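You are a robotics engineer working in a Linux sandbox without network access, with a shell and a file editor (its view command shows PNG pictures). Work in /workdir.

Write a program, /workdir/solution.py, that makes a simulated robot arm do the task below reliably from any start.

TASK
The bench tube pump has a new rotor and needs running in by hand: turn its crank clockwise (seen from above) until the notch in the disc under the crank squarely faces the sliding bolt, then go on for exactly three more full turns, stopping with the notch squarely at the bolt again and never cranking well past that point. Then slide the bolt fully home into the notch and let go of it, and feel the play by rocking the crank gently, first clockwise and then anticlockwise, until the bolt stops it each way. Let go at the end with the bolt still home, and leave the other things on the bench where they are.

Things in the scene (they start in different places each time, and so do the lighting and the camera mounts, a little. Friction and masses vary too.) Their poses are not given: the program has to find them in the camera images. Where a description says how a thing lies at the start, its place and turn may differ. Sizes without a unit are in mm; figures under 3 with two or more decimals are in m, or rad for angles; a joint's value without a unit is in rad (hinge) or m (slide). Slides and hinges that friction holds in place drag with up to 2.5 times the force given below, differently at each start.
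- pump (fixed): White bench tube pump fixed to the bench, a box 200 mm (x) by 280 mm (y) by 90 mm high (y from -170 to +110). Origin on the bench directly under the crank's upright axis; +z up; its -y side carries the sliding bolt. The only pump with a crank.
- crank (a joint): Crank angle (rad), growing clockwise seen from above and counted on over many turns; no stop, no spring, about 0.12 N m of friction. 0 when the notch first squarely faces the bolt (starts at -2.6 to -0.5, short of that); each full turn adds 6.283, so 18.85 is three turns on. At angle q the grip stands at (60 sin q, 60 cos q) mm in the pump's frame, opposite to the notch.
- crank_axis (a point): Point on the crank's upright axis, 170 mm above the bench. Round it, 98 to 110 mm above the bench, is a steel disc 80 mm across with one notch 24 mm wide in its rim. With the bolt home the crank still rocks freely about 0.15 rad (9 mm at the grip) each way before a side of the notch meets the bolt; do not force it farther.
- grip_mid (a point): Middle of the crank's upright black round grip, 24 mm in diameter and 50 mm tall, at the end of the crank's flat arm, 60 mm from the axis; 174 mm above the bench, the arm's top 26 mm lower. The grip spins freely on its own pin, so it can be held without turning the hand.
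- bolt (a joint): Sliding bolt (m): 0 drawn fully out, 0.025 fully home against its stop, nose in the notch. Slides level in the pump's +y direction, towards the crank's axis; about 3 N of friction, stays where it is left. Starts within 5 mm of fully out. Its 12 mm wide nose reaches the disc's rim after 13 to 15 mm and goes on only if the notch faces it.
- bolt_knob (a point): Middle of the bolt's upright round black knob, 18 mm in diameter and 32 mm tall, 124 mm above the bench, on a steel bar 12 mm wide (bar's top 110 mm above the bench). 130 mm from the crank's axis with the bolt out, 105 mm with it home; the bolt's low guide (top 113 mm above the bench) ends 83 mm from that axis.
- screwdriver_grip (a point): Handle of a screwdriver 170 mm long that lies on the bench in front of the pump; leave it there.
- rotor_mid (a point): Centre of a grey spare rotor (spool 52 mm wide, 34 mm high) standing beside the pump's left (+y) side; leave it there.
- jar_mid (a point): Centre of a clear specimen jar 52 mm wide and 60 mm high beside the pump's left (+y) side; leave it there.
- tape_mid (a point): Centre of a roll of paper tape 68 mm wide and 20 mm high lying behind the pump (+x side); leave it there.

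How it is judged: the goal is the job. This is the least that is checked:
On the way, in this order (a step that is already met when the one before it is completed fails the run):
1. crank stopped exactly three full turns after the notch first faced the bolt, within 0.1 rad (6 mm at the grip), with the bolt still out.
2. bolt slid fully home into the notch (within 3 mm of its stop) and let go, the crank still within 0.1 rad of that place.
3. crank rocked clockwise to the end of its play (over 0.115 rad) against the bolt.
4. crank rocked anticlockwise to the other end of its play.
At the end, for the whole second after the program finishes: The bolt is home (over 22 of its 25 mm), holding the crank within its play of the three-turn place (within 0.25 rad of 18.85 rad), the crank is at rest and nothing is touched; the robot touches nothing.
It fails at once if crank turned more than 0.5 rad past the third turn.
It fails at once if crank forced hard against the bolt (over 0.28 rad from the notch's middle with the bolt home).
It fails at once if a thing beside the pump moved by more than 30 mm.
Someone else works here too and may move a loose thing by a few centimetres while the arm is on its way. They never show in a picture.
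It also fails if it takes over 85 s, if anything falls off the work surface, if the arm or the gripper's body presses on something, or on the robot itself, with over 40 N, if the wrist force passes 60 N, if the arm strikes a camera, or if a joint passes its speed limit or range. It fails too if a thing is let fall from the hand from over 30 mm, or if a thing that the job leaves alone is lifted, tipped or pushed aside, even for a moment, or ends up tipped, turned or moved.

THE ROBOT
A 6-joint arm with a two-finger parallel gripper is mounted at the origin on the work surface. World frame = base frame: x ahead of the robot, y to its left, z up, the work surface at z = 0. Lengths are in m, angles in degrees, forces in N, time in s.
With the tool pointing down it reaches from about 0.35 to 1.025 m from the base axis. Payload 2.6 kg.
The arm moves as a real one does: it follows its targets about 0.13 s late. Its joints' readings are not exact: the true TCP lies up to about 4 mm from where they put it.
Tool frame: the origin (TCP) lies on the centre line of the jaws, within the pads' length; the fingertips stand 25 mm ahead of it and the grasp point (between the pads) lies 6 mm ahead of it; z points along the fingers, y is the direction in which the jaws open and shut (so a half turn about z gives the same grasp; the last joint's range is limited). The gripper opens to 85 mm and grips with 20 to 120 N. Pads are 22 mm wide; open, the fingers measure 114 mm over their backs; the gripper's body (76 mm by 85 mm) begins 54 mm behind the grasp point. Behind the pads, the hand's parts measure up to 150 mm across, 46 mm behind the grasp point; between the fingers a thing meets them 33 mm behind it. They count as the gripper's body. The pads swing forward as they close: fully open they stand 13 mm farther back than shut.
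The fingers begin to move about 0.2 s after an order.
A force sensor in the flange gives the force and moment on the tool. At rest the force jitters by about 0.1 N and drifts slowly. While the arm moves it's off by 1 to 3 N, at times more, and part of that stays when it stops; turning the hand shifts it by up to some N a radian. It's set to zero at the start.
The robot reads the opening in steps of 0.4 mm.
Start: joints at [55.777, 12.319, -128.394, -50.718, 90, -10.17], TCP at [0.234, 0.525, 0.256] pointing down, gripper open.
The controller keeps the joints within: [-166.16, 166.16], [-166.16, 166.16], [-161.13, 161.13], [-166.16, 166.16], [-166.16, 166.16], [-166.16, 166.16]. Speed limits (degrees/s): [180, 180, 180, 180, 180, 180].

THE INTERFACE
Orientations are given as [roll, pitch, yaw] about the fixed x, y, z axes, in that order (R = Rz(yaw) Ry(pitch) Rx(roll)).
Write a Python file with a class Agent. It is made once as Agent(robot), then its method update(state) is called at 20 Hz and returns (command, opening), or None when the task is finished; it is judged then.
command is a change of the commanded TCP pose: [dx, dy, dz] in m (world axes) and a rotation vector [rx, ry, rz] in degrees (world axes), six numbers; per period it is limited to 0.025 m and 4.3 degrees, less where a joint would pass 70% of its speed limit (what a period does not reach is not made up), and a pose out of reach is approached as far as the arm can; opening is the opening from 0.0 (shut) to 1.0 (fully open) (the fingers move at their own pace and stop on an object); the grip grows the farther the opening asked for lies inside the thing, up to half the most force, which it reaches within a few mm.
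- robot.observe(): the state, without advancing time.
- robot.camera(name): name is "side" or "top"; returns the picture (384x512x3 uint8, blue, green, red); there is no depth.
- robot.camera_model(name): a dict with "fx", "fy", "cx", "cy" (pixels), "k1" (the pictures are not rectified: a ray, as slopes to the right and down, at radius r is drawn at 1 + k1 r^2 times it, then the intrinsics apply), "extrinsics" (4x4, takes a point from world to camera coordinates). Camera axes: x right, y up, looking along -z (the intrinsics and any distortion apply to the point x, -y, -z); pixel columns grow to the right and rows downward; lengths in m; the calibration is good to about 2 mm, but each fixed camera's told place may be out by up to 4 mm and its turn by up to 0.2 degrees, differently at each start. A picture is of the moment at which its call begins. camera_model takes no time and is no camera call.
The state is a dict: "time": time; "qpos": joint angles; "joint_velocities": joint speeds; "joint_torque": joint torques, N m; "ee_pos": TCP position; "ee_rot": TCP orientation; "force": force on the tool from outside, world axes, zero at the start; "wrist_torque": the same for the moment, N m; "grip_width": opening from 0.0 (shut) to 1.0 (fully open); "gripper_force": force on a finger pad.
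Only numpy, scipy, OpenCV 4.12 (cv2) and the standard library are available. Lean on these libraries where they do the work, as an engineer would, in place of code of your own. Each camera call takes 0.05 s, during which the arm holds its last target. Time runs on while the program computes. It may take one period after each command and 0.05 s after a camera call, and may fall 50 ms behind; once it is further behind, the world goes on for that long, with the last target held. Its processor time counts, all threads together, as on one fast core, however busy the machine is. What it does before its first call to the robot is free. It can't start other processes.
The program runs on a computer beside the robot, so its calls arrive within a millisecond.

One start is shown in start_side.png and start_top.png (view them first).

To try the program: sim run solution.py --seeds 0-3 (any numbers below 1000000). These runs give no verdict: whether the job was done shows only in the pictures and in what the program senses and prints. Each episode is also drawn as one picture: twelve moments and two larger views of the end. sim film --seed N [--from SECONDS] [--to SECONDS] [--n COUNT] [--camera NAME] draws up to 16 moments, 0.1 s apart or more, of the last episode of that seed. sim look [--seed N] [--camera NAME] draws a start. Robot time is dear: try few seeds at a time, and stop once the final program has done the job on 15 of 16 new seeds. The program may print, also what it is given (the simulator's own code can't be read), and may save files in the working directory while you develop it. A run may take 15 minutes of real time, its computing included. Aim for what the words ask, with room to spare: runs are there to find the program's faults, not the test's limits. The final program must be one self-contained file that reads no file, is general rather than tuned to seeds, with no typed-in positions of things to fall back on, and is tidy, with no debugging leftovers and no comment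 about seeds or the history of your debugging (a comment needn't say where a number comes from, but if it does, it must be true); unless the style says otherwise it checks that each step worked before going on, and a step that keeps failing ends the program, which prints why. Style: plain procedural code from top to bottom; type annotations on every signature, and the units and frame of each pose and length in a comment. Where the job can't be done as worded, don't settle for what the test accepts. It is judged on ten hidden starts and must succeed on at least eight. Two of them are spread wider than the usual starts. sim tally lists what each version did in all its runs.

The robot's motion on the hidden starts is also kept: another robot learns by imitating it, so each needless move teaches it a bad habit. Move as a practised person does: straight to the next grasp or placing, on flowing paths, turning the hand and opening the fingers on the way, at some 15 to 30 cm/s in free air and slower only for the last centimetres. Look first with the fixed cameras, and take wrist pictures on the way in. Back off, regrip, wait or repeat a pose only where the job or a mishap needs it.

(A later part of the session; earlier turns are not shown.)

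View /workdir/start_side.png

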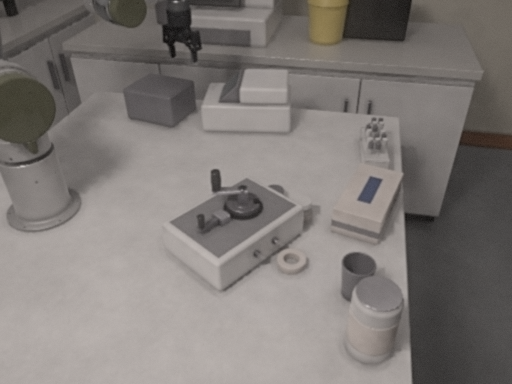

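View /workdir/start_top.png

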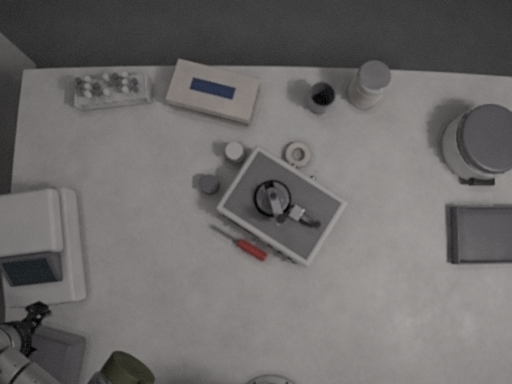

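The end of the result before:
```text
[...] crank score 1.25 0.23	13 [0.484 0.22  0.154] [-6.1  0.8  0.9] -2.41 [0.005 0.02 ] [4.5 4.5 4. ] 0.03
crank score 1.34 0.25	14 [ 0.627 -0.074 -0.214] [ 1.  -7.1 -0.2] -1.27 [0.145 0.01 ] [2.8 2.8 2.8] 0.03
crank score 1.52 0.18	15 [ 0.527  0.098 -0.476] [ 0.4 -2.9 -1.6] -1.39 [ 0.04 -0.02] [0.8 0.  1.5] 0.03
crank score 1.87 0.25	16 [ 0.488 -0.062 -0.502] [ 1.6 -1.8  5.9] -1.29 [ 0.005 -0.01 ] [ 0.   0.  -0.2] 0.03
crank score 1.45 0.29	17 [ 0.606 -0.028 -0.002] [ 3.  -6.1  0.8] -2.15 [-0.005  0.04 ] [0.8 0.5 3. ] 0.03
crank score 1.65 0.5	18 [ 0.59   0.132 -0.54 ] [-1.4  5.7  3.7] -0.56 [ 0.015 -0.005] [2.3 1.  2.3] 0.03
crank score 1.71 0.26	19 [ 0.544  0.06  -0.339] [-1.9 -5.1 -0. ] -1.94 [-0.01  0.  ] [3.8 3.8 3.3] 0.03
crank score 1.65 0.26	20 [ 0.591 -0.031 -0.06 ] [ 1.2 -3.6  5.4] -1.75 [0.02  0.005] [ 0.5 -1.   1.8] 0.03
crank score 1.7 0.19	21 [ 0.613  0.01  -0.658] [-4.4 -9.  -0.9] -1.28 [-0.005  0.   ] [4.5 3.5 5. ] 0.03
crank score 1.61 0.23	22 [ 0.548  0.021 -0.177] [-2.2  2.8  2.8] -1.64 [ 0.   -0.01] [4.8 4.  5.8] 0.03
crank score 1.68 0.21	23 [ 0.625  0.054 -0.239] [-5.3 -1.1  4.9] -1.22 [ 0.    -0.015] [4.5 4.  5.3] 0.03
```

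```bash
cd /workdir; cat > p2.py <<'E'

# ---------------------------------------------------------------- moving
PERIOD=0.05
@dataclass
class Arm:
    state: dict
    target: np.ndarray
    turn: Rotation
    gap: float
def glide(arm, way, turn=None, gap=None, speed=0.28):
    points = np.array([arm.target, *way])
    degree = min(3, len(points) - 1)
    knots = np.r_[np.zeros(degree), np.linspace(0, 1, len(points) - degree + 1), np.ones(degree)]
    path = BSpline(knots, points, degree)(np.linspace(0, 1, 200))
    along = np.r_[0, np.cumsum(np.linalg.norm(np.diff(path, axis=0), axis=1))]
    pace = np.minimum(speed, np.sqrt(2*np.minimum(0.7*along, 0.25*(along[-1]-along))))
    times = np.r_[0, np.cumsum(2*np.diff(along)/(pace[1:]+pace[:-1]))]
    t0,g0=arm.turn,arm.gap
    swing = np.zeros(3) if turn is None else (turn*t0.inv()).as_rotvec()
    for t in np.arange(PERIOD, times[-1]+PERIOD, PERIOD):
        arm.target=np.array([np.interp(t,times,c) for c in path.T])
        sh=np.sin(np.pi/2*min(1,t/(.7*times[-1])))**2
        arm.turn=Rotation.from_rotvec(sh*swing)*t0
        if gap is not None: arm.gap=g0+sh*(gap-g0)
        yield
def job(robot,arm):
    top,side=look(robot); q=read_crank(top,side); pump=(top.pump+side.pump)/2
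    g=to_world(pump,.06*np.sin(q),.06*np.cos(q),.185); up=np.array([0,0,1.])
    print(pump,q,g)
    yield from glide(arm,[g+.09*up+.15*(arm.target-g),g+.08*up,g+.06*up,g+.03*up,g],Rotation.from_euler('xyz',[np.pi,0,pump[2]+np.pi/2]),.055)
    for _ in range(20): yield
    print(arm.state['ee_pos']-g,arm.state['ee_rot'],np.degrees(pump[2])+90)
    yield from glide(arm,[arm.target+g-arm.state['ee_pos']])
    for _ in range(10): yield
    print(arm.state['ee_pos']-g)
    f0=arm.state['force'].copy()
    ex=to_world([0,0,pump[2]],1,0,0.)
    for k in range(50):
        arm.gap=max(.018,.04-.0006*k)
        f=(arm.state['force']-f0)@ex
        arm.target=arm.target+ex*f*0.0004*PERIOD
        yield
    c=arm.target-to_world([0,0,pump[2]],.06*np.sin(q),.06*np.cos(q),0)
    w=0
    while q<2*np.pi:
        w=min(w+.03,1.0 if q<1.5 else 2.0,np.sqrt(2*2*(2*np.pi-q))+.01);q+=w*PERIOD
        n=arm.state['ee_pos']-c;n[2]=0;n/=np.linalg.norm(n)
        c=c+n*((arm.state['force']-f0)@n)*.0003*PERIOD
        arm.target=c+to_world([0,0,pump[2]],.06*np.sin(q),.06*np.cos(q),0)
        yield
    for _ in range(10): yield
    for s in (1,-2,1):
        arm.target=arm.target+s*.001*n
        for _ in range(14): yield
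    arm.gap=.05
    for _ in range(20): yield
class Agent:
    def __init__(self,robot):
        s=robot.observe()
        self.arm=Arm(s,np.array(s['ee_pos']),Rotation.from_euler('xyz',s['ee_rot'],degrees=True),.085)
        self.steps=job(robot,self.arm)
    def update(self,state):
        a=self.arm;a.state=state;p,r=a.target.copy(),a.turn
        try: next(self.steps)
        except StopIteration: return None
        return np.r_[a.target-p,(a.turn*r.inv()).as_rotvec(degrees=True)],a.gap/.085
E
cat > logw.py <<'E'

import pickle, hashlib
_A=Agent
class Agent(_A):
    def __init__(s,robot):
        super().__init__(robot); s.L=[]; s.r=robot
        s.id=hashlib.md5(np.array(robot.camera_model('top')['extrinsics']).tobytes()).hexdigest()[:6]
    def update(s,st):
        o=super().update(st)
        s.L.append(np.r_[st['time'],s.arm.target,st['ee_pos'],st['force'],s.arm.gap,st['grip_width']*.085,st['gripper_force'],st['ee_rot'],st['wrist_torque'],st['qpos']])
        if o is None or len(s.L)%20==0:
            np.save(f'/workdir/logs/{s.id}.npy',s.L)
        if o is None:
            print('ID',s.id); np.save('/workdir/logs/last.npy',s.L)
        return o
E
mkdir -p logs; cat p1.py p2.py logw.py > dev.py; sim run dev.py --seeds 1; python3 -c "import matplotlib"; ls pics
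```

```text
seed 1: ran (19.95 s)
  peaks (forces smoothed over 0.04 s; joint_speed as a share of its limit): {'wrist_N': 41.47, 'joint_speed': 0.37}
  printed:
    crank score 1.62 0.25
    [0.54148976 0.02751991 0.33407272] -1.972388980384748 [ 0.4970067  -0.01274493  0.185     ]
    [0.00221888 0.00317643 0.00381679] [179.894302    -0.58706288 109.1341596 ] 109.14095712244344
    [ 2.21576530e-06  9.41046814e-05 -9.98780823e-05]
    ID 6a468e
seed 1 drawn, picture: /workdir/pics/film_25_1.png
1 run
film_25_1.png
Traceback (most recent call last):
  File "<string>", line 1, in <module>
    import matplotlib
ModuleNotFoundError: No module named 'matplotlib'
```

```bash
cd /workdir; python3 -c "
import numpy as np
np.set_printoptions(suppress=True,linewidth=200,precision=1,floatmode='fixed')
L=np.load('logs/last.npy')
for r in L[::2]: print('%.2f'%r[0],r[1:4]*1e3,(r[4:7]-r[1:4])*1e3-[2.2,3.2,3.8],r[7:10],r[10:12]*1e3,'%.0f'%r[12])
"
```

View /workdir/pics/film_25_1.png

```text
0.00 [234.1 517.9 252.8] [-4.2  0.8 -4.1] [0.0 0.0 0.0] [85.0 84.8] 0
0.20 [238.1 509.9 253.4] [-8.0  8.6 -4.4] [-0.6  0.5 -1.0] [84.7 84.8] 0
0.30 [242.0 502.0 253.9] [-8.4 12.4 -2.5] [-0.0  0.9  0.4] [84.1 84.8] 0
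0.40 [251.2 483.3 255.3] [-13.4  23.5  -2.7] [0.1 0.7 0.6] [83.2 84.8] 0
0.50 [262.9 459.8 256.9] [-18.4  34.8  -3.2] [-0.3  2.1  0.7] [82.0 84.5] 0
0.60 [275.3 434.7 258.6] [-21.0  40.2  -3.6] [ 0.1  1.5 -0.3] [80.6 83.7] 0
0.70 [287.7 409.7 260.3] [-21.6  41.5  -3.3] [ 0.4  0.8 -1.3] [79.0 82.6] 0
0.80 [300.1 384.6 261.9] [-21.5  41.8  -2.9] [ 0.0  0.2 -0.0] [77.2 81.5] 0
0.90 [312.5 359.6 263.5] [-21.0  42.1  -2.1] [0.4 1.4 0.0] [75.3 79.7] 0
1.00 [324.9 334.5 265.0] [-20.2  42.6  -0.9] [0.4 0.5 1.2] [73.2 78.2] 0
1.10 [337.4 309.5 266.5] [-20.0  42.6  -0.4] [-0.5  1.2 -0.3] [71.1 76.4] 0
1.20 [349.8 284.4 268.0] [-20.0  42.4  -0.3] [ 0.7  1.4 -0.5] [69.0 74.2] 0
1.30 [362.2 259.4 269.3] [-20.0  42.4  -0.1] [0.4 1.5 1.5] [66.9 72.4] 0
1.40 [374.6 234.3 270.6] [-20.1  42.4   0.2] [ 1.7  1.9 -0.4] [64.8 70.1] 0
1.50 [387.0 209.2 271.8] [-20.1  42.4   0.4] [ 1.0  1.7 -0.4] [62.9 67.9] 0
1.60 [399.4 184.2 272.8] [-20.1  42.4   0.6] [ 0.3  3.5 -1.2] [61.1 65.7] 0
1.70 [411.9 159.1 273.7] [-20.2  42.4   0.9] [ 0.4  1.7 -0.4] [59.5 63.9] 0
1.80 [424.3 134.0 274.4] [-21.5  42.1  -0.1] [0.6 3.3 1.3] [58.1 62.1] 0
1.90 [436.7 108.9 274.9] [-23.6  41.9  -0.8] [ 1.6  2.9 -0.0] [56.9 60.2] 0
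2.00 [449.2  83.8 275.0] [-22.9  42.2   2.3] [1.6 3.0 0.1] [56.0 58.8] 0
2.10 [461.6  58.8 274.5] [-23.1  42.3   3.2] [1.4 3.1 0.2] [55.4 57.3] 0
2.20 [473.2  35.3 272.9] [-22.8  40.9   4.3] [ 2.4  3.5 -0.9] [55.0 56.6] 0
2.30 [483.6  14.3 269.2] [-22.0  37.6   6.2] [2.6 3.1 0.1] [55.0 55.8] 0
2.40 [492.4  -3.4 261.2] [-19.6  32.7  11.9] [1.8 1.9 1.5] [55.0 55.1] 0
2.50 [496.9 -12.6 246.6] [-13.8  21.9  22.0] [2.1 3.0 0.6] [55.0 55.1] 0
2.60 [497.0 -12.7 230.3] [-5.6  6.7 29.1] [1.2 2.0 0.8] [55.0 55.1] 0
2.70 [497.0 -12.7 216.5] [ 0.3 -0.0 30.2] [2.2 1.2 2.1] [55.0 55.1] 0
2.80 [497.0 -12.7 205.2] [-0.1 -0.7 24.9] [1.3 2.2 0.5] [55.0 55.1] 0
2.90 [497.0 -12.7 196.4] [ 0.0 -0.7 20.5] [ 1.1  2.9 -0.0] [55.0 55.1] 0
3.00 [497.0 -12.7 190.1] [ 0.2 -0.7 16.2] [0.9 2.4 0.1] [55.0 55.1] 0
3.10 [497.0 -12.7 186.3] [ 0.3 -0.7 11.9] [ 1.2  2.6 -0.0] [55.0 55.1] 0
3.20 [497.0 -12.7 185.0] [ 0.5 -0.6  7.2] [2.3 2.6 0.0] [55.0 55.1] 0
3.30 [497.0 -12.7 185.0] [ 0.2 -0.4  3.0] [1.1 2.3 0.1] [55.0 55.1] 0
3.40 [497.0 -12.7 185.0] [ 0.2 -0.3  1.4] [1.4 2.5 0.7] [55.0 55.1] 0
3.50 [497.0 -12.7 185.0] [ 0.3 -0.2  1.0] [1.6 2.9 0.3] [55.0 55.1] 0
3.60 [497.0 -12.7 185.0] [ 0.3 -0.1  0.7] [ 1.8  2.8 -0.0] [55.0 55.1] 0
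3.70 [497.0 -12.7 185.0] [ 0.2 -0.1  0.4] [1.7 2.6 0.1] [55.0 55.1] 0
3.80 [497.0 -12.7 185.0] [ 0.1 -0.1  0.2] [ 1.9  2.9 -0.0] [55.0 55.1] 0
3.90 [497.0 -12.7 185.0] [ 0.1 -0.0  0.1] [1.4 3.0 0.2] [55.0 55.1] 0
4.00 [497.0 -12.7 185.0] [ 0.0 -0.0  0.1] [1.7 3.1 0.1] [55.0 55.1] 0
4.10 [497.0 -12.7 185.0] [ 0.0 -0.0  0.0] [ 1.4  2.9 -0.2] [55.0 55.1] 0
4.20 [497.0 -12.7 185.0] [ 0.0 -0.0  0.0] [1.6 2.9 0.0] [55.0 55.1] 0
4.30 [496.6 -13.3 184.4] [0.4 0.5 0.6] [1.3 3.0 0.1] [55.0 55.1] 0
4.40 [495.2 -15.3 181.9] [1.8 2.5 3.1] [1.6 2.8 0.3] [55.0 55.1] 0
4.50 [494.8 -15.9 181.2] [1.6 2.1 2.6] [2.1 2.8 1.1] [55.0 55.1] 0
4.60 [494.8 -15.9 181.2] [-0.0  0.8  0.1] [1.9 2.5 0.2] [55.0 55.1] 0
4.70 [494.8 -15.9 181.2] [-0.1  0.3 -0.3] [1.4 2.4 0.2] [55.0 55.1] 0
4.80 [494.8 -15.9 181.2] [ 0.0  0.1 -0.1] [1.8 3.1 0.5] [55.0 55.1] 0
4.90 [494.8 -15.9 181.2] [ 0.0  0.1 -0.1] [1.5 2.8 0.7] [55.0 55.1] 0
5.00 [494.8 -15.9 181.2] [ 0.0  0.1 -0.1] [1.5 2.5 0.4] [55.0 55.1] 0
5.10 [494.8 -15.9 181.2] [ 0.0  0.1 -0.1] [1.6 3.1 0.1] [39.4 55.1] 0
5.20 [494.8 -15.9 181.2] [ 0.0  0.0 -0.1] [1.7 2.9 0.4] [38.2 55.1] 0
5.30 [494.8 -15.9 181.2] [ 0.0  0.0 -0.1] [1.8 2.7 0.4] [37.0 49.2] 0
5.40 [494.8 -15.9 181.2] [-0.0  0.0 -0.1] [1.6 2.7 0.6] [35.8 38.9] 0
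5.50 [494.8 -15.9 181.2] [ 0.0  0.0 -0.1] [1.7 2.6 0.6] [34.6 37.5] 0
5.60 [494.8 -15.9 181.2] [ 0.0  0.0 -0.1] [1.4 2.9 0.6] [33.4 36.4] 0
5.70 [494.8 -15.9 181.2] [-0.0  0.0 -0.1] [1.7 2.8 0.5] [32.2 35.3] 0
5.80 [494.8 -15.9 181.2] [-0.0  0.0 -0.1] [1.5 2.8 0.7] [31.0 34.2] 0
5.90 [494.8 -15.9 181.2] [-0.0  0.0 -0.1] [1.6 2.8 0.7] [29.8 32.7] 0
6.00 [494.8 -15.9 181.2] [ 0.0  0.0 -0.1] [1.2 2.6 0.7] [28.6 31.6] 0
6.10 [494.8 -15.9 181.2] [ 0.0  0.0 -0.1] [1.4 2.9 0.9] [27.4 30.5] 0
6.20 [494.8 -15.9 181.2] [ 0.0  0.0 -0.1] [1.5 3.0 0.8] [26.2 29.4] 0
6.30 [494.8 -15.9 181.2] [-0.1 -0.1 -0.1] [-0.4  1.9  1.8] [25.0 27.9] 1
6.40 [494.5 -16.0 181.2] [-0.1 -0.5 -0.1] [-5.4  0.2  7.1] [23.8 26.8] 4
6.50 [494.1 -16.1 181.2] [-0.0 -0.9 -0.0] [-8.8 -1.2 11.4] [22.6 25.7] 6
6.60 [493.7 -16.3 181.2] [ 0.3 -1.0  0.0] [-9.5 -1.1 13.4] [21.4 24.6] 6
6.70 [493.3 -16.4 181.2] [ 0.3 -0.9 -0.2] [-7.8 -1.1 10.8] [20.2 23.5] 16
6.80 [493.0 -16.6 181.2] [ 0.6 -0.9 -0.1] [-6.6 -0.0 12.3] [19.0 23.1] 46
6.90 [492.7 -16.7 181.2] [ 0.8 -0.8 -0.1] [-5.2  0.6 12.7] [18.0 22.8] 58
7.00 [492.5 -16.7 181.2] [ 1.0 -0.7 -0.1] [-3.0  1.0 11.5] [18.0 22.8] 58
7.10 [492.3 -16.8 181.2] [ 1.1 -0.7 -0.1] [-1.4  1.0 10.6] [18.0 22.8] 58
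7.20 [492.2 -16.8 181.2] [ 1.1 -0.7 -0.1] [-0.5  1.1 10.2] [18.0 22.8] 58
7.30 [492.2 -16.8 181.2] [ 1.2 -0.6 -0.0] [0.2 1.4 9.5] [18.0 22.8] 58
7.40 [492.1 -16.8 181.2] [ 1.2 -0.6 -0.0] [1.1 1.5 9.4] [18.0 22.8] 58
7.50 [492.1 -16.9 181.2] [ 1.2 -0.6 -0.0] [1.1 1.7 9.4] [18.0 22.8] 58
7.60 [491.9 -16.7 181.2] [ 1.4 -0.8 -0.0] [1.5 1.7 9.2] [18.0 22.8] 58
7.70 [491.5 -16.2 181.2] [ 1.8 -1.3 -0.0] [2.3 1.3 8.7] [18.0 22.8] 58
7.80 [490.8 -15.5 181.2] [ 2.4 -2.0 -0.0] [4.1 1.1 8.0] [18.0 22.8] 58
7.90 [490.0 -14.4 181.2] [ 3.1 -3.0 -0.0] [7.0 0.8 6.2] [18.0 22.8] 58
8.00 [489.0 -12.9 181.2] [ 3.7 -4.1 -0.0] [8.6 1.9 6.4] [18.0 22.8] 58
8.10 [488.0 -11.2 181.2] [ 4.1 -5.2 -0.0] [9.8 2.9 5.0] [18.0 22.8] 58
8.20 [486.7  -9.0 181.2] [ 4.3 -6.1 -0.0] [10.0  3.1  4.3] [18.0 22.8] 58
8.30 [485.4  -6.6 181.2] [ 4.4 -7.0 -0.0] [8.6 1.5 5.5] [18.0 22.8] 58
8.40 [484.0  -3.7 181.2] [ 4.5 -7.9 -0.0] [7.9 0.4 6.1] [18.0 22.8] 59
8.50 [482.5  -0.5 181.2] [ 4.5 -8.9 -0.0] [ 6.6 -0.8  6.9] [18.0 22.8] 59
8.60 [481.1   3.1 181.2] [ 4.4 -9.8 -0.0] [ 4.3 -1.2  7.8] [18.0 22.8] 59
8.70 [479.7   7.1 181.2] [  4.2 -10.7  -0.0] [ 2.8 -2.9  9.2] [18.0 22.8] 59
8.80 [478.5  11.5 181.2] [  3.8 -11.6  -0.1] [ 0.8 -3.6 10.9] [18.0 22.8] 59
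8.90 [477.6  16.3 181.2] [  3.4 -12.5  -0.1] [-1.6 -4.4 12.9] [18.0 22.8] 59
9.00 [477.0  21.6 181.2] [  2.7 -13.2  -0.1] [-3.6 -4.6 15.0] [18.0 22.8] 59
9.10 [476.8  27.2 181.2] [  1.9 -13.9  -0.1] [-6.0 -4.6 17.2] [18.0 22.8] 60
9.20 [477.1  33.1 181.2] [  1.0 -14.3  -0.1] [-7.3 -3.3 19.7] [18.0 22.8] 60
9.30 [478.2  39.0 181.2] [ -0.2 -14.1  -0.1] [-4.0 -2.1 16.5] [18.0 22.8] 60
9.40 [480.1  44.7 181.2] [ -2.0 -13.9   0.0] [ 9.5 -3.7  2.9] [18.0 22.8] 59
9.50 [483.0  50.1 181.2] [ -4.1 -14.0   0.2] [ 17.3  -6.5 -13.1] [18.0 22.8] 59
9.60 [486.3  55.2 181.2] [ -5.8 -13.7   0.2] [ 12.5  -6.4 -12.6] [18.0 22.8] 60
9.70 [489.9  60.0 181.2] [ -7.1 -12.9   0.1] [ 4.9 -4.8 -4.2] [18.0 22.8] 61
9.80 [493.9  64.5 181.2] [ -8.0 -11.9   0.1] [-0.8 -3.1  1.6] [18.0 22.8] 61
9.90 [498.2  68.7 181.2] [ -8.8 -10.9   0.0] [-3.3 -0.9  3.4] [18.0 22.8] 62
10.00 [502.9  72.4 181.2] [-9.6 -9.9  0.0] [-3.8  0.7  4.8] [18.0 22.8] 62
10.10 [507.9  75.7 181.2] [-10.2  -8.8   0.0] [-4.4  1.6  5.7] [18.0 22.8] 62
10.20 [513.2  78.5 181.2] [-10.7  -7.8  -0.0] [-4.7  2.6  6.8] [18.0 22.8] 62
10.30 [518.8  80.7 181.2] [-11.2  -6.7  -0.0] [-4.3  2.9  6.6] [18.0 22.8] 62
10.40 [524.5  82.4 181.2] [-11.5  -5.6  -0.0] [-4.8  4.1  6.7] [18.0 22.8] 62
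10.50 [530.4  83.5 181.2] [-11.8  -4.5  -0.0] [-4.4  5.0  6.9] [18.0 22.8] 62
10.60 [536.4  83.9 181.2] [-11.9  -3.3  -0.0] [-3.6  5.0  6.4] [18.0 22.8] 62
10.70 [542.3  83.8 181.2] [-11.9  -2.2  -0.0] [-4.4  5.4  7.1] [18.0 22.8] 62
10.80 [548.3  83.1 181.2] [-11.8  -1.0  -0.0] [-4.3  6.4  6.7] [18.0 22.8] 62
10.90 [554.1  81.8 181.2] [-11.7   0.1  -0.0] [-3.4  6.2  7.2] [18.0 22.8] 62
11.00 [559.8  79.9 181.2] [-11.5   1.4  -0.0] [-3.6  3.1  7.1] [18.0 22.8] 62
11.10 [565.2  77.2 181.2] [-11.2   3.0  -0.0] [-5.2 -0.4  8.3] [18.0 22.8] 62
11.20 [570.3  74.0 181.2] [-10.8   4.4  -0.1] [-5.5 -0.4  9.2] [18.0 22.8] 62
11.30 [575.1  70.3 181.2] [-10.3   5.7  -0.1] [-5.4  1.3  8.9] [18.0 22.8] 62
11.40 [579.4  66.2 181.2] [-9.7  6.9 -0.1] [-4.5  2.5  8.5] [18.0 22.8] 62
11.50 [583.4  61.7 181.2] [-9.0  8.1 -0.1] [-3.9  4.1  8.2] [18.0 22.8] 62
11.60 [587.0  56.9 181.2] [-8.1  9.2 -0.0] [-3.3  6.1  7.4] [18.0 22.8] 62
11.70 [590.0  51.7 181.2] [-7.3 10.3 -0.0] [-1.6  7.2  6.0] [18.0 22.8] 62
11.80 [592.6  46.3 181.2] [-6.3 11.2 -0.0] [0.2 8.3 5.5] [18.0 22.8] 62
11.90 [594.7  40.4 181.2] [-5.4 12.3 -0.0] [2.2 9.7 4.8] [18.0 22.8] 62
12.00 [596.4  34.0 181.2] [-4.3 13.5  0.0] [5.5 9.4 1.8] [18.0 22.8] 62
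12.10 [597.4  27.2 181.2] [-3.1 14.6  0.0] [ 8.6 11.1 -0.9] [18.0 22.8] 61
12.20 [597.7  19.9 181.2] [-1.6 15.4  0.1] [11.4 11.0 -2.6] [18.0 22.8] 61
12.30 [597.0  12.4 181.2] [ 0.1 15.8  0.1] [15.0  9.7 -4.5] [18.0 22.8] 61
12.40 [595.3   4.6 181.2] [ 2.1 15.7  0.1] [13.5  7.3 -3.6] [18.0 22.8] 61
12.50 [592.1  -3.2 181.2] [ 5.0 15.6 -0.1] [-2.0  8.8  7.8] [18.0 22.8] 62
12.60 [587.2 -10.6 181.2] [ 8.4 15.8 -0.3] [-7.8 11.6 24.4] [18.0 22.8] 64
12.70 [581.2 -17.6 181.2] [11.4 15.0 -0.2] [-1.7 10.2 20.7] [18.0 22.8] 64
12.80 [574.0 -23.8 181.2] [13.9 13.2 -0.1] [ 5.1  7.2 14.2] [18.0 22.8] 63
12.90 [565.7 -29.1 181.2] [16.1 10.9 -0.1] [ 9.2  5.0 11.2] [18.0 22.8] 62
13.00 [556.4 -33.1 181.2] [18.0  8.3 -0.1] [ 8.9  1.5 10.4] [18.0 22.8] 62
13.10 [546.1 -35.5 181.2] [19.6  5.2 -0.0] [8.8 1.1 9.1] [18.0 22.8] 62
13.20 [535.3 -36.1 181.2] [20.8  1.8 -0.0] [ 8.6 -1.0  9.2] [18.0 22.8] 62
13.30 [524.1 -34.6 181.2] [21.4 -2.0 -0.0] [ 8.4 -1.5  8.6] [18.0 22.8] 62
13.40 [513.2 -31.0 181.2] [21.2 -6.1 -0.0] [ 7.1 -4.0  8.3] [18.0 22.8] 62
13.50 [502.8 -25.1 181.2] [ 20.3 -10.2  -0.0] [ 5.4 -4.4  8.8] [18.0 22.8] 62
13.60 [493.9 -17.1 181.2] [ 18.3 -14.4  -0.0] [ 6.4 -1.3  8.2] [18.0 22.8] 62
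13.70 [486.8  -7.5 181.2] [ 15.5 -18.2  -0.0] [ 6.3 -0.9  6.6] [18.0 22.8] 62
13.80 [481.7   3.4 181.2] [ 12.1 -21.4  -0.0] [ 4.3 -4.1  8.8] [18.0 22.8] 62
13.90 [478.8  14.9 181.2] [  8.2 -23.8  -0.1] [-0.6 -5.7 12.4] [18.0 22.8] 62
14.00 [478.1  26.8 181.2] [  4.0 -25.4  -0.1] [-8.0 -7.8 19.0] [18.0 22.8] 63
14.10 [479.5  38.5 181.2] [ -0.3 -25.7  -0.2] [-19.1  -6.9  29.5] [18.0 22.8] 64
14.20 [482.9  49.4 181.2] [ -4.5 -23.7  -0.2] [-19.2  -2.3  32.2] [18.0 22.8] 65
14.30 [488.2  58.2 181.2] [ -8.7 -20.8   0.1] [ 4.3 -4.3 -1.0] [18.0 22.8] 61
14.40 [494.2  65.1 181.2] [-11.1 -17.6   0.1] [ 1.8 -3.6 -1.5] [18.0 22.8] 61
14.50 [500.1  70.3 181.2] [-11.8 -14.1   0.0] [-4.0  0.3  2.8] [18.0 22.8] 61
14.60 [505.4  74.1 181.2] [-11.4 -10.9   0.0] [-5.0  2.1  5.9] [18.0 22.8] 62
14.70 [510.0  76.8 181.2] [-10.3  -8.2   0.0] [-4.8  2.6  6.4] [18.0 22.8] 62
14.80 [513.5  78.5 181.2] [-8.8 -6.2 -0.0] [-5.0  3.4  6.6] [18.0 22.8] 62
14.90 [516.0  79.6 181.2] [-6.9 -4.7 -0.0] [-5.1  4.0  6.7] [18.0 22.8] 62
15.00 [517.0  80.0 181.2] [-4.6 -3.5 -0.0] [-4.4  3.5  6.9] [18.0 22.8] 62
15.10 [517.0  80.0 181.2] [-2.6 -2.6 -0.0] [-4.6  3.3  6.8] [18.0 22.8] 62
15.20 [517.0  80.0 181.2] [-1.9 -2.3 -0.0] [-4.4  3.6  6.5] [18.0 22.8] 62
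15.30 [517.0  80.0 181.2] [-1.8 -2.3 -0.0] [-4.9  3.8  6.4] [18.0 22.8] 62
15.40 [517.0  80.0 181.2] [-1.8 -2.3 -0.0] [-4.3  3.9  6.5] [18.0 22.8] 62
15.50 [517.0  80.0 181.2] [-1.8 -2.3 -0.0] [-4.5  3.6  6.4] [18.0 22.8] 62
15.60 [516.6  81.0 181.2] [-1.5 -3.2 -0.0] [-4.5  3.6  6.5] [18.0 22.8] 62
15.70 [516.6  81.0 181.2] [-1.5 -3.1  0.0] [-3.5  1.2  5.2] [18.0 22.8] 62
15.80 [516.6  81.0 181.2] [-1.5 -3.1  0.0] [-3.2  0.9  5.1] [18.0 22.8] 62
15.90 [516.6  81.0 181.2] [-1.5 -3.1  0.0] [-3.3  0.9  5.4] [18.0 22.8] 62
16.00 [516.6  81.0 181.2] [-1.5 -3.1  0.0] [-3.5  0.8  5.1] [18.0 22.8] 62
16.10 [516.6  81.0 181.2] [-1.5 -3.1  0.0] [-3.2  1.0  5.4] [18.0 22.8] 62
16.20 [516.6  81.0 181.2] [-1.5 -3.1  0.0] [-3.7  0.9  5.2] [18.0 22.8] 62
16.30 [517.4  79.1 181.2] [-2.2 -1.2  0.0] [-3.5  1.0  5.2] [18.0 22.8] 62
16.40 [517.4  79.1 181.2] [-2.2 -1.2  0.0] [-3.4  0.7  5.2] [18.0 22.8] 62
16.50 [517.4  79.1 181.2] [-2.0 -1.2  0.0] [-3.7  1.3  4.2] [18.0 22.8] 62
16.60 [517.4  79.1 181.2] [-1.4 -1.0  0.0] [-3.9  2.6  5.5] [18.0 22.8] 62
16.70 [517.4  79.1 181.2] [-1.3 -1.0 -0.0] [-4.5  2.9  6.0] [18.0 22.8] 62
16.80 [517.4  79.1 181.2] [-1.3 -1.0 -0.0] [-4.3  2.9  6.0] [18.0 22.8] 62
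16.90 [517.4  79.1 181.2] [-1.3 -1.0 -0.0] [-4.1  3.0  6.1] [18.0 22.8] 62
17.00 [517.0  80.0 181.2] [-0.9 -1.9  0.0] [-4.2  3.0  6.3] [18.0 22.8] 62
17.10 [517.0  80.0 181.2] [-0.9 -1.9  0.0] [-4.3  3.1  6.2] [18.0 22.8] 62
17.20 [517.0  80.0 181.2] [-0.9 -1.9 -0.0] [-4.1  2.7  6.1] [18.0 22.8] 62
17.30 [517.0  80.0 181.2] [-0.9 -1.9 -0.0] [-4.6  3.2  6.0] [18.0 22.8] 62
17.40 [517.0  80.0 181.2] [-0.9 -1.9 -0.0] [-4.3  2.9  6.3] [18.0 22.8] 62
17.50 [517.0  80.0 181.2] [-0.9 -1.9 -0.0] [-4.2  2.9  6.0] [18.0 22.8] 62
17.60 [517.0  80.0 181.2] [-0.9 -1.9 -0.0] [-4.1  2.8  6.2] [18.0 22.8] 62
17.70 [517.0  80.0 181.2] [-0.9 -1.9  0.0] [-4.2  3.0  6.1] [50.0 22.8] 62
17.80 [517.0  80.0 181.2] [-0.9 -1.9 -0.0] [-4.5  2.9  6.0] [50.0 22.8] 62
17.90 [517.0  80.0 181.2] [-0.9 -1.9 -0.3] [ 1.4  2.8 -0.3] [50.0 28.6] 0
18.00 [517.0  80.0 181.2] [-0.5 -1.7  0.0] [1.2 2.8 0.5] [50.0 43.3] 0
18.10 [517.0  80.0 181.2] [-0.2 -1.3  0.1] [1.6 2.4 0.1] [50.0 49.9] 0
18.20 [517.0  80.0 181.2] [-0.1 -0.7  0.2] [1.5 2.1 0.4] [50.0 49.9] 0
18.30 [517.0  80.0 181.2] [-0.1 -0.3 -0.1] [ 1.6  2.1 -0.0] [50.0 49.9] 0
18.40 [517.0  80.0 181.2] [-0.1 -0.0 -0.1] [1.7 2.0 0.1] [50.0 49.9] 0
18.50 [517.0  80.0 181.2] [-0.1  0.1 -0.1] [1.2 2.0 0.4] [50.0 49.9] 0
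18.60 [517.0  80.0 181.2] [-0.0  0.2 -0.1] [1.1 2.2 0.2] [50.0 49.9] 0
```

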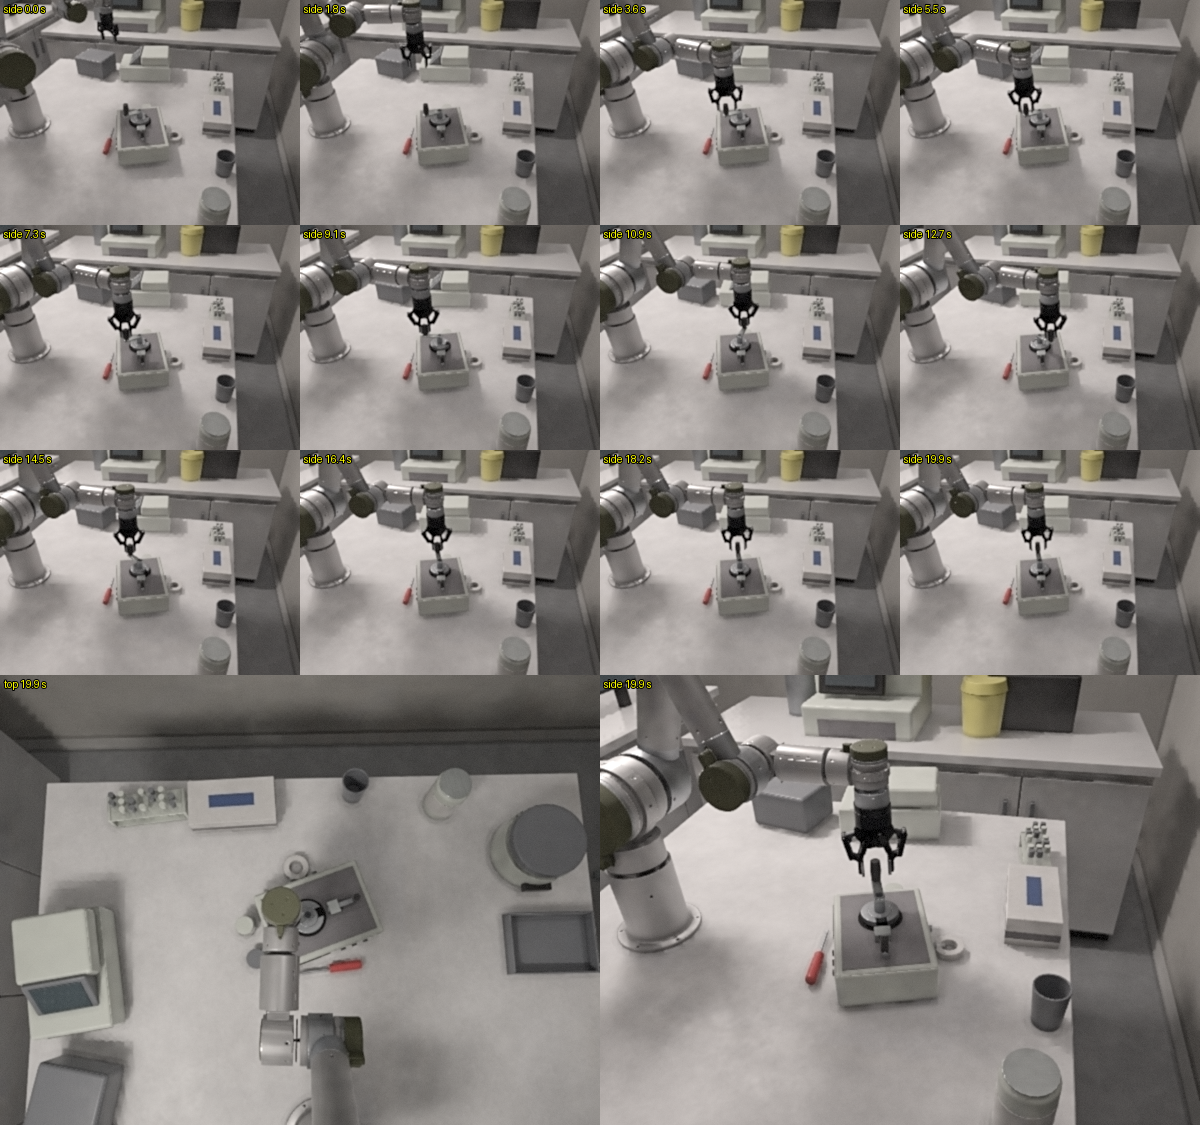

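```bash
cd /workdir; python3 -c "
import numpy as np
from scipy.optimize import least_squares as ls
np.set_printoptions(suppress=True,linewidth=200,precision=2,floatmode='fixed')
L=np.load('logs/last.npy');A=L
m=np.where((L[:,0]>7.6)&(L[:,0]<15.2))[0];L=L[m]
p=L[:,4:6]*1e3;f=L[:,7:10]-[1.5,2.6,.3];t=L[:,1:3]*1e3+[2.2,3.2]
def res(v):
    return np.linalg.norm(p-v[:2]-f[:,:2]*v[3:5],axis=1)-v[2]
r=ls(res,[540,27,60,0.01,0.01]);print(r.x,r.fun.std());c=r.x[:2]
td=(.4*A[m-4,1:3]+.6*A[m-3,1:3])*1e3+[2.2,3.2]
for i in range(0,len(L),2):
    n=(p[i]-c)/np.linalg.norm(p[i]-c);tt=np.array([n[1],-n[0]])
    print(np.array([L[i,0],np.degrees(np.arctan2(*n)),np.linalg.norm(p[i]-c)-60,np.linalg.norm(td[i]-c)-60,(p[i]-td[i])@tt,f[i,:2]@n,f[i,:2]@tt,f[i,2],r.fun[i]]),L[i,13:16])
"
```

```text
[540.00  25.64  59.93  -0.02  -0.06] 0.061403374010159884
[   7.65 -131.91   -0.24    0.26   -1.27    0.57   -0.94    8.61   -0.13] [179.82  -0.48 109.11]
[   7.75 -131.87   -0.22    0.29   -1.44   -0.03   -2.16    8.13   -0.11] [179.81  -0.48 109.11]
[   7.85 -131.81   -0.18    0.32   -1.93   -2.07   -3.97    6.33   -0.10] [179.78  -0.47 109.11]
[   7.95 -131.53   -0.13    0.35   -2.56   -3.56   -5.23    6.40   -0.08] [179.75  -0.48 109.11]
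[   8.05 -130.81   -0.04    0.32   -3.07   -5.94   -4.69    4.85   -0.09] [179.70  -0.53 109.13]
[   8.15 -129.61    0.01    0.25   -3.46   -6.89   -5.30    4.46   -0.06] [179.67  -0.57 109.16]
[   8.25 -127.91   -0.00    0.13   -3.68   -5.75   -4.91    4.22   -0.03] [179.69  -0.56 109.11]
[   8.35 -125.85   -0.04   -0.01   -3.89   -4.17   -5.37    5.10   -0.00] [179.71  -0.53 109.09]
[   8.45 -123.42   -0.07   -0.10   -4.08   -3.43   -5.41    5.56   -0.01] [179.74  -0.49 109.07]
[   8.55 -120.65   -0.10   -0.15   -4.28   -1.47   -5.07    7.36    0.02] [179.76  -0.46 109.05]
[   8.65 -117.52   -0.13   -0.15   -4.46    0.40   -5.36    8.28    0.04] [179.79  -0.43 109.03]
[   8.75 -114.04   -0.15   -0.09   -4.62    1.68   -5.53   10.04    0.04] [179.82  -0.40 109.01]
[   8.85 -110.17   -0.18    0.04   -4.73    3.76   -5.74   11.99    0.06] [179.84  -0.38 109.00]
[   8.95 -105.91   -0.19    0.22   -4.79    5.90   -5.38   13.35    0.07] [179.86  -0.36 108.99]
[   9.05 -101.24   -0.20    0.46   -4.74    6.86   -5.72   15.79    0.06] [179.87  -0.36 108.99]
[  9.15 -96.14  -0.21   0.77  -4.57   8.65  -5.75  18.63   0.06] [179.88  -0.36 109.00]
[  9.25 -90.59  -0.18   1.11  -4.26   8.66  -5.30  19.03   0.07] [179.87  -0.38 109.01]
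[  9.35 -84.73   0.06   1.49  -3.88  -0.40  -5.79  10.79   0.10] [179.83  -0.42 109.02]
[  9.45 -79.46   0.40   1.82  -4.18 -14.99  -5.37  -4.92   0.13] [179.81  -0.39 108.97]
[  9.55 -74.37   0.46   1.85  -4.70 -17.08  -4.86 -16.75   0.10] [179.82  -0.33 108.93]
[  9.65 -68.78   0.29   1.48  -4.72  -9.79  -5.71  -8.32   0.04] [179.84  -0.34 108.94]
[  9.75 -62.85   0.12   1.07  -4.43  -2.77  -5.49  -0.93   0.04] [179.84  -0.39 108.98]
[  9.85 -56.86   0.02   0.84  -4.09   0.61  -5.72   2.39   0.01] [179.83  -0.44 109.03]
[  9.95 -50.91  -0.06   0.80  -3.79   2.28  -5.64   3.66  -0.01] [179.83  -0.48 109.06]
[ 10.05 -45.00  -0.11   0.86  -3.52   2.81  -4.56   5.93  -0.02] [179.81  -0.51 109.09]
[ 10.15 -39.14  -0.15   0.96  -3.28   3.38  -5.20   6.57  -0.03] [179.80  -0.53 109.11]
[ 10.25 -33.29  -0.19   1.06  -3.04   3.80  -5.35   6.44  -0.04] [179.79  -0.56 109.13]
[ 10.35 -27.45  -0.23   1.17  -2.81   3.58  -5.53   6.82  -0.06] [179.78  -0.58 109.15]
[ 10.45 -21.63  -0.26   1.27  -2.58   4.36  -5.05   7.48  -0.02] [179.77  -0.60 109.16]
[ 10.55 -15.81  -0.28   1.35  -2.34   3.75  -5.46   6.18  -0.06] [179.76  -0.61 109.18]
[10.65 -9.99 -0.30  1.44 -2.09  3.65 -5.26  6.45 -0.05] [179.74  -0.64 109.18]
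[10.75 -4.19 -0.31  1.50 -1.85  3.70 -5.18  6.23 -0.04] [179.73  -0.66 109.19]
[10.85  1.60 -0.32  1.54 -1.62  4.17 -5.78  6.84  0.00] [179.71  -0.68 109.20]
[10.95  7.33 -0.26  1.56 -1.45  2.33 -5.25  6.99 -0.03] [179.72  -0.65 109.19]
[11.05 12.91 -0.10  1.57 -1.45 -2.16 -5.67  7.65 -0.10] [179.75  -0.56 109.16]
[11.15 18.37  0.01  1.51 -1.57 -5.29 -4.99  7.87 -0.15] [179.78  -0.50 109.06]
[11.25 23.92  0.01  1.30 -1.62 -4.77 -5.12  8.80 -0.09] [179.77  -0.52 109.10]
[11.35 29.46 -0.02  1.00 -1.72 -3.14 -5.16  8.37 -0.02] [179.75  -0.55 109.13]
[11.45 34.97 -0.05  0.71 -1.88 -2.86 -4.89  8.19 -0.02] [179.73  -0.60 109.16]
[11.55 40.47 -0.09  0.46 -2.07 -1.27 -5.27  8.19  0.03] [179.70  -0.64 109.19]
[11.65 45.95 -0.12  0.22 -2.30 -0.09 -4.94  6.78  0.05] [179.67  -0.67 109.22]
[11.75 51.41 -0.14  0.03 -2.56  1.76 -5.41  5.95  0.09] [179.64  -0.72 109.24]
[11.85 56.87 -0.18 -0.13 -2.85  2.69 -5.23  5.37  0.07] [179.60  -0.78 109.26]
[11.95 62.36 -0.21 -0.23 -3.09  5.14 -5.03  3.36  0.08] [179.56  -0.82 109.28]
[12.05 68.09 -0.26 -0.30 -3.30  7.62 -5.14  1.01  0.08] [179.52  -0.86 109.29]
[12.15 74.25 -0.31 -0.31 -3.40 10.21 -5.62 -2.09  0.05] [179.49  -0.88 109.30]
[12.25 80.96 -0.36 -0.26 -3.26 12.73 -5.90 -4.23  0.02] [179.46  -0.87 109.29]
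[12.35 88.23 -0.38 -0.14 -2.88 14.73 -5.26 -6.65 -0.01] [179.45  -0.83 109.27]
[12.45 95.96 -0.13  0.03 -2.34  5.43 -5.57  0.24  0.03] [179.50  -0.79 109.24]
[ 12.55 103.08   0.27   0.20  -2.76  -8.79  -5.67  15.79   0.11] [179.53  -0.82 109.28]
[ 12.65 110.44   0.29   0.05  -3.34  -8.68  -5.93  22.72   0.08] [179.53  -0.86 109.31]
[ 12.75 118.90   0.10  -0.47  -3.26  -2.66  -4.79  16.60   0.02] [179.50  -0.81 109.28]
[ 12.85 128.03  -0.06  -0.96  -2.94   2.10  -6.41  12.22  -0.03] [179.50  -0.74 109.23]
[ 12.95 137.47  -0.16  -1.26  -2.67   4.14  -6.13  11.00  -0.04] [179.51  -0.69 109.17]
[ 13.05 147.15  -0.24  -1.40  -2.51   4.42  -5.71   9.37  -0.06] [179.53  -0.64 109.13]
[ 13.15 157.09  -0.31  -1.45  -2.46   4.98  -5.78   8.99  -0.05] [179.56  -0.61 109.09]
[ 13.25 167.32  -0.38  -1.48  -2.46   5.26  -7.14   8.36  -0.06] [179.59  -0.57 109.05]
[ 13.35 177.89  -0.42  -1.46  -2.47   5.79  -6.54   7.95  -0.02] [179.65  -0.51 109.03]
[  13.45 -171.26   -0.47   -1.40   -2.55    6.60   -5.80    8.55    0.02] [179.70  -0.46 109.00]
[  13.55 -160.15   -0.44   -1.29   -2.70    4.13   -5.80    8.63   -0.06] [179.73  -0.45 109.01]
[  13.65 -149.20   -0.23   -1.13   -3.32   -0.85   -6.62    7.03   -0.09] [179.68  -0.55 109.13]
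[  13.75 -138.13   -0.23   -1.02   -3.88    0.26   -6.68    7.95   -0.02] [179.72  -0.51 109.04]
[  13.85 -127.11   -0.30   -0.98   -4.52    3.98   -5.76    9.41    0.02] [179.80  -0.43 108.98]
[  13.95 -116.20   -0.37   -0.88   -5.26    9.34   -5.48   14.87    0.04] [179.91  -0.28 108.95]
[  14.05 -105.14   -0.49   -0.65   -5.79   16.69   -6.72   24.12    0.02] [-179.99   -0.17  108.93]
[ 14.15 -93.26  -0.60  -0.27  -5.37  24.67  -6.43  34.26  -0.02] [-179.96   -0.19  108.97]
[ 14.25 -80.73  -0.07   0.31  -4.11   4.84  -5.88  17.11   0.07] [179.91  -0.34 109.03]
[ 14.35 -70.46   0.17   0.99  -4.79  -5.08  -5.79  -4.43   0.05] [179.89  -0.28 109.01]
[ 14.45 -60.46   0.04   1.12  -4.66   1.33  -5.35   0.90   0.06] [179.89  -0.33 109.04]
[ 14.55 -51.23  -0.08   0.94  -4.19   4.18  -5.31   4.90   0.04] [179.87  -0.40 109.09]
[ 14.65 -43.17  -0.14   0.91  -3.71   4.06  -5.59   6.30  -0.01] [179.83  -0.47 109.13]
[ 14.75 -36.41  -0.18   0.96  -3.34   4.07  -5.15   5.95  -0.02] [179.80  -0.52 109.15]
[ 14.85 -30.95  -0.22   1.01  -3.07   4.75  -5.10   7.00  -0.00] [179.78  -0.56 109.16]
[ 14.95 -26.78  -0.24   1.07  -2.89   4.04  -5.44   6.26  -0.04] [179.77  -0.58 109.17]
[ 15.05 -23.94  -0.24   1.15  -2.77   4.28  -5.16   6.20  -0.02] [179.76  -0.58 109.17]
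[ 15.15 -22.54  -0.25   1.23  -2.72   3.23  -5.35   6.18  -0.08] [179.76  -0.58 109.17]
```

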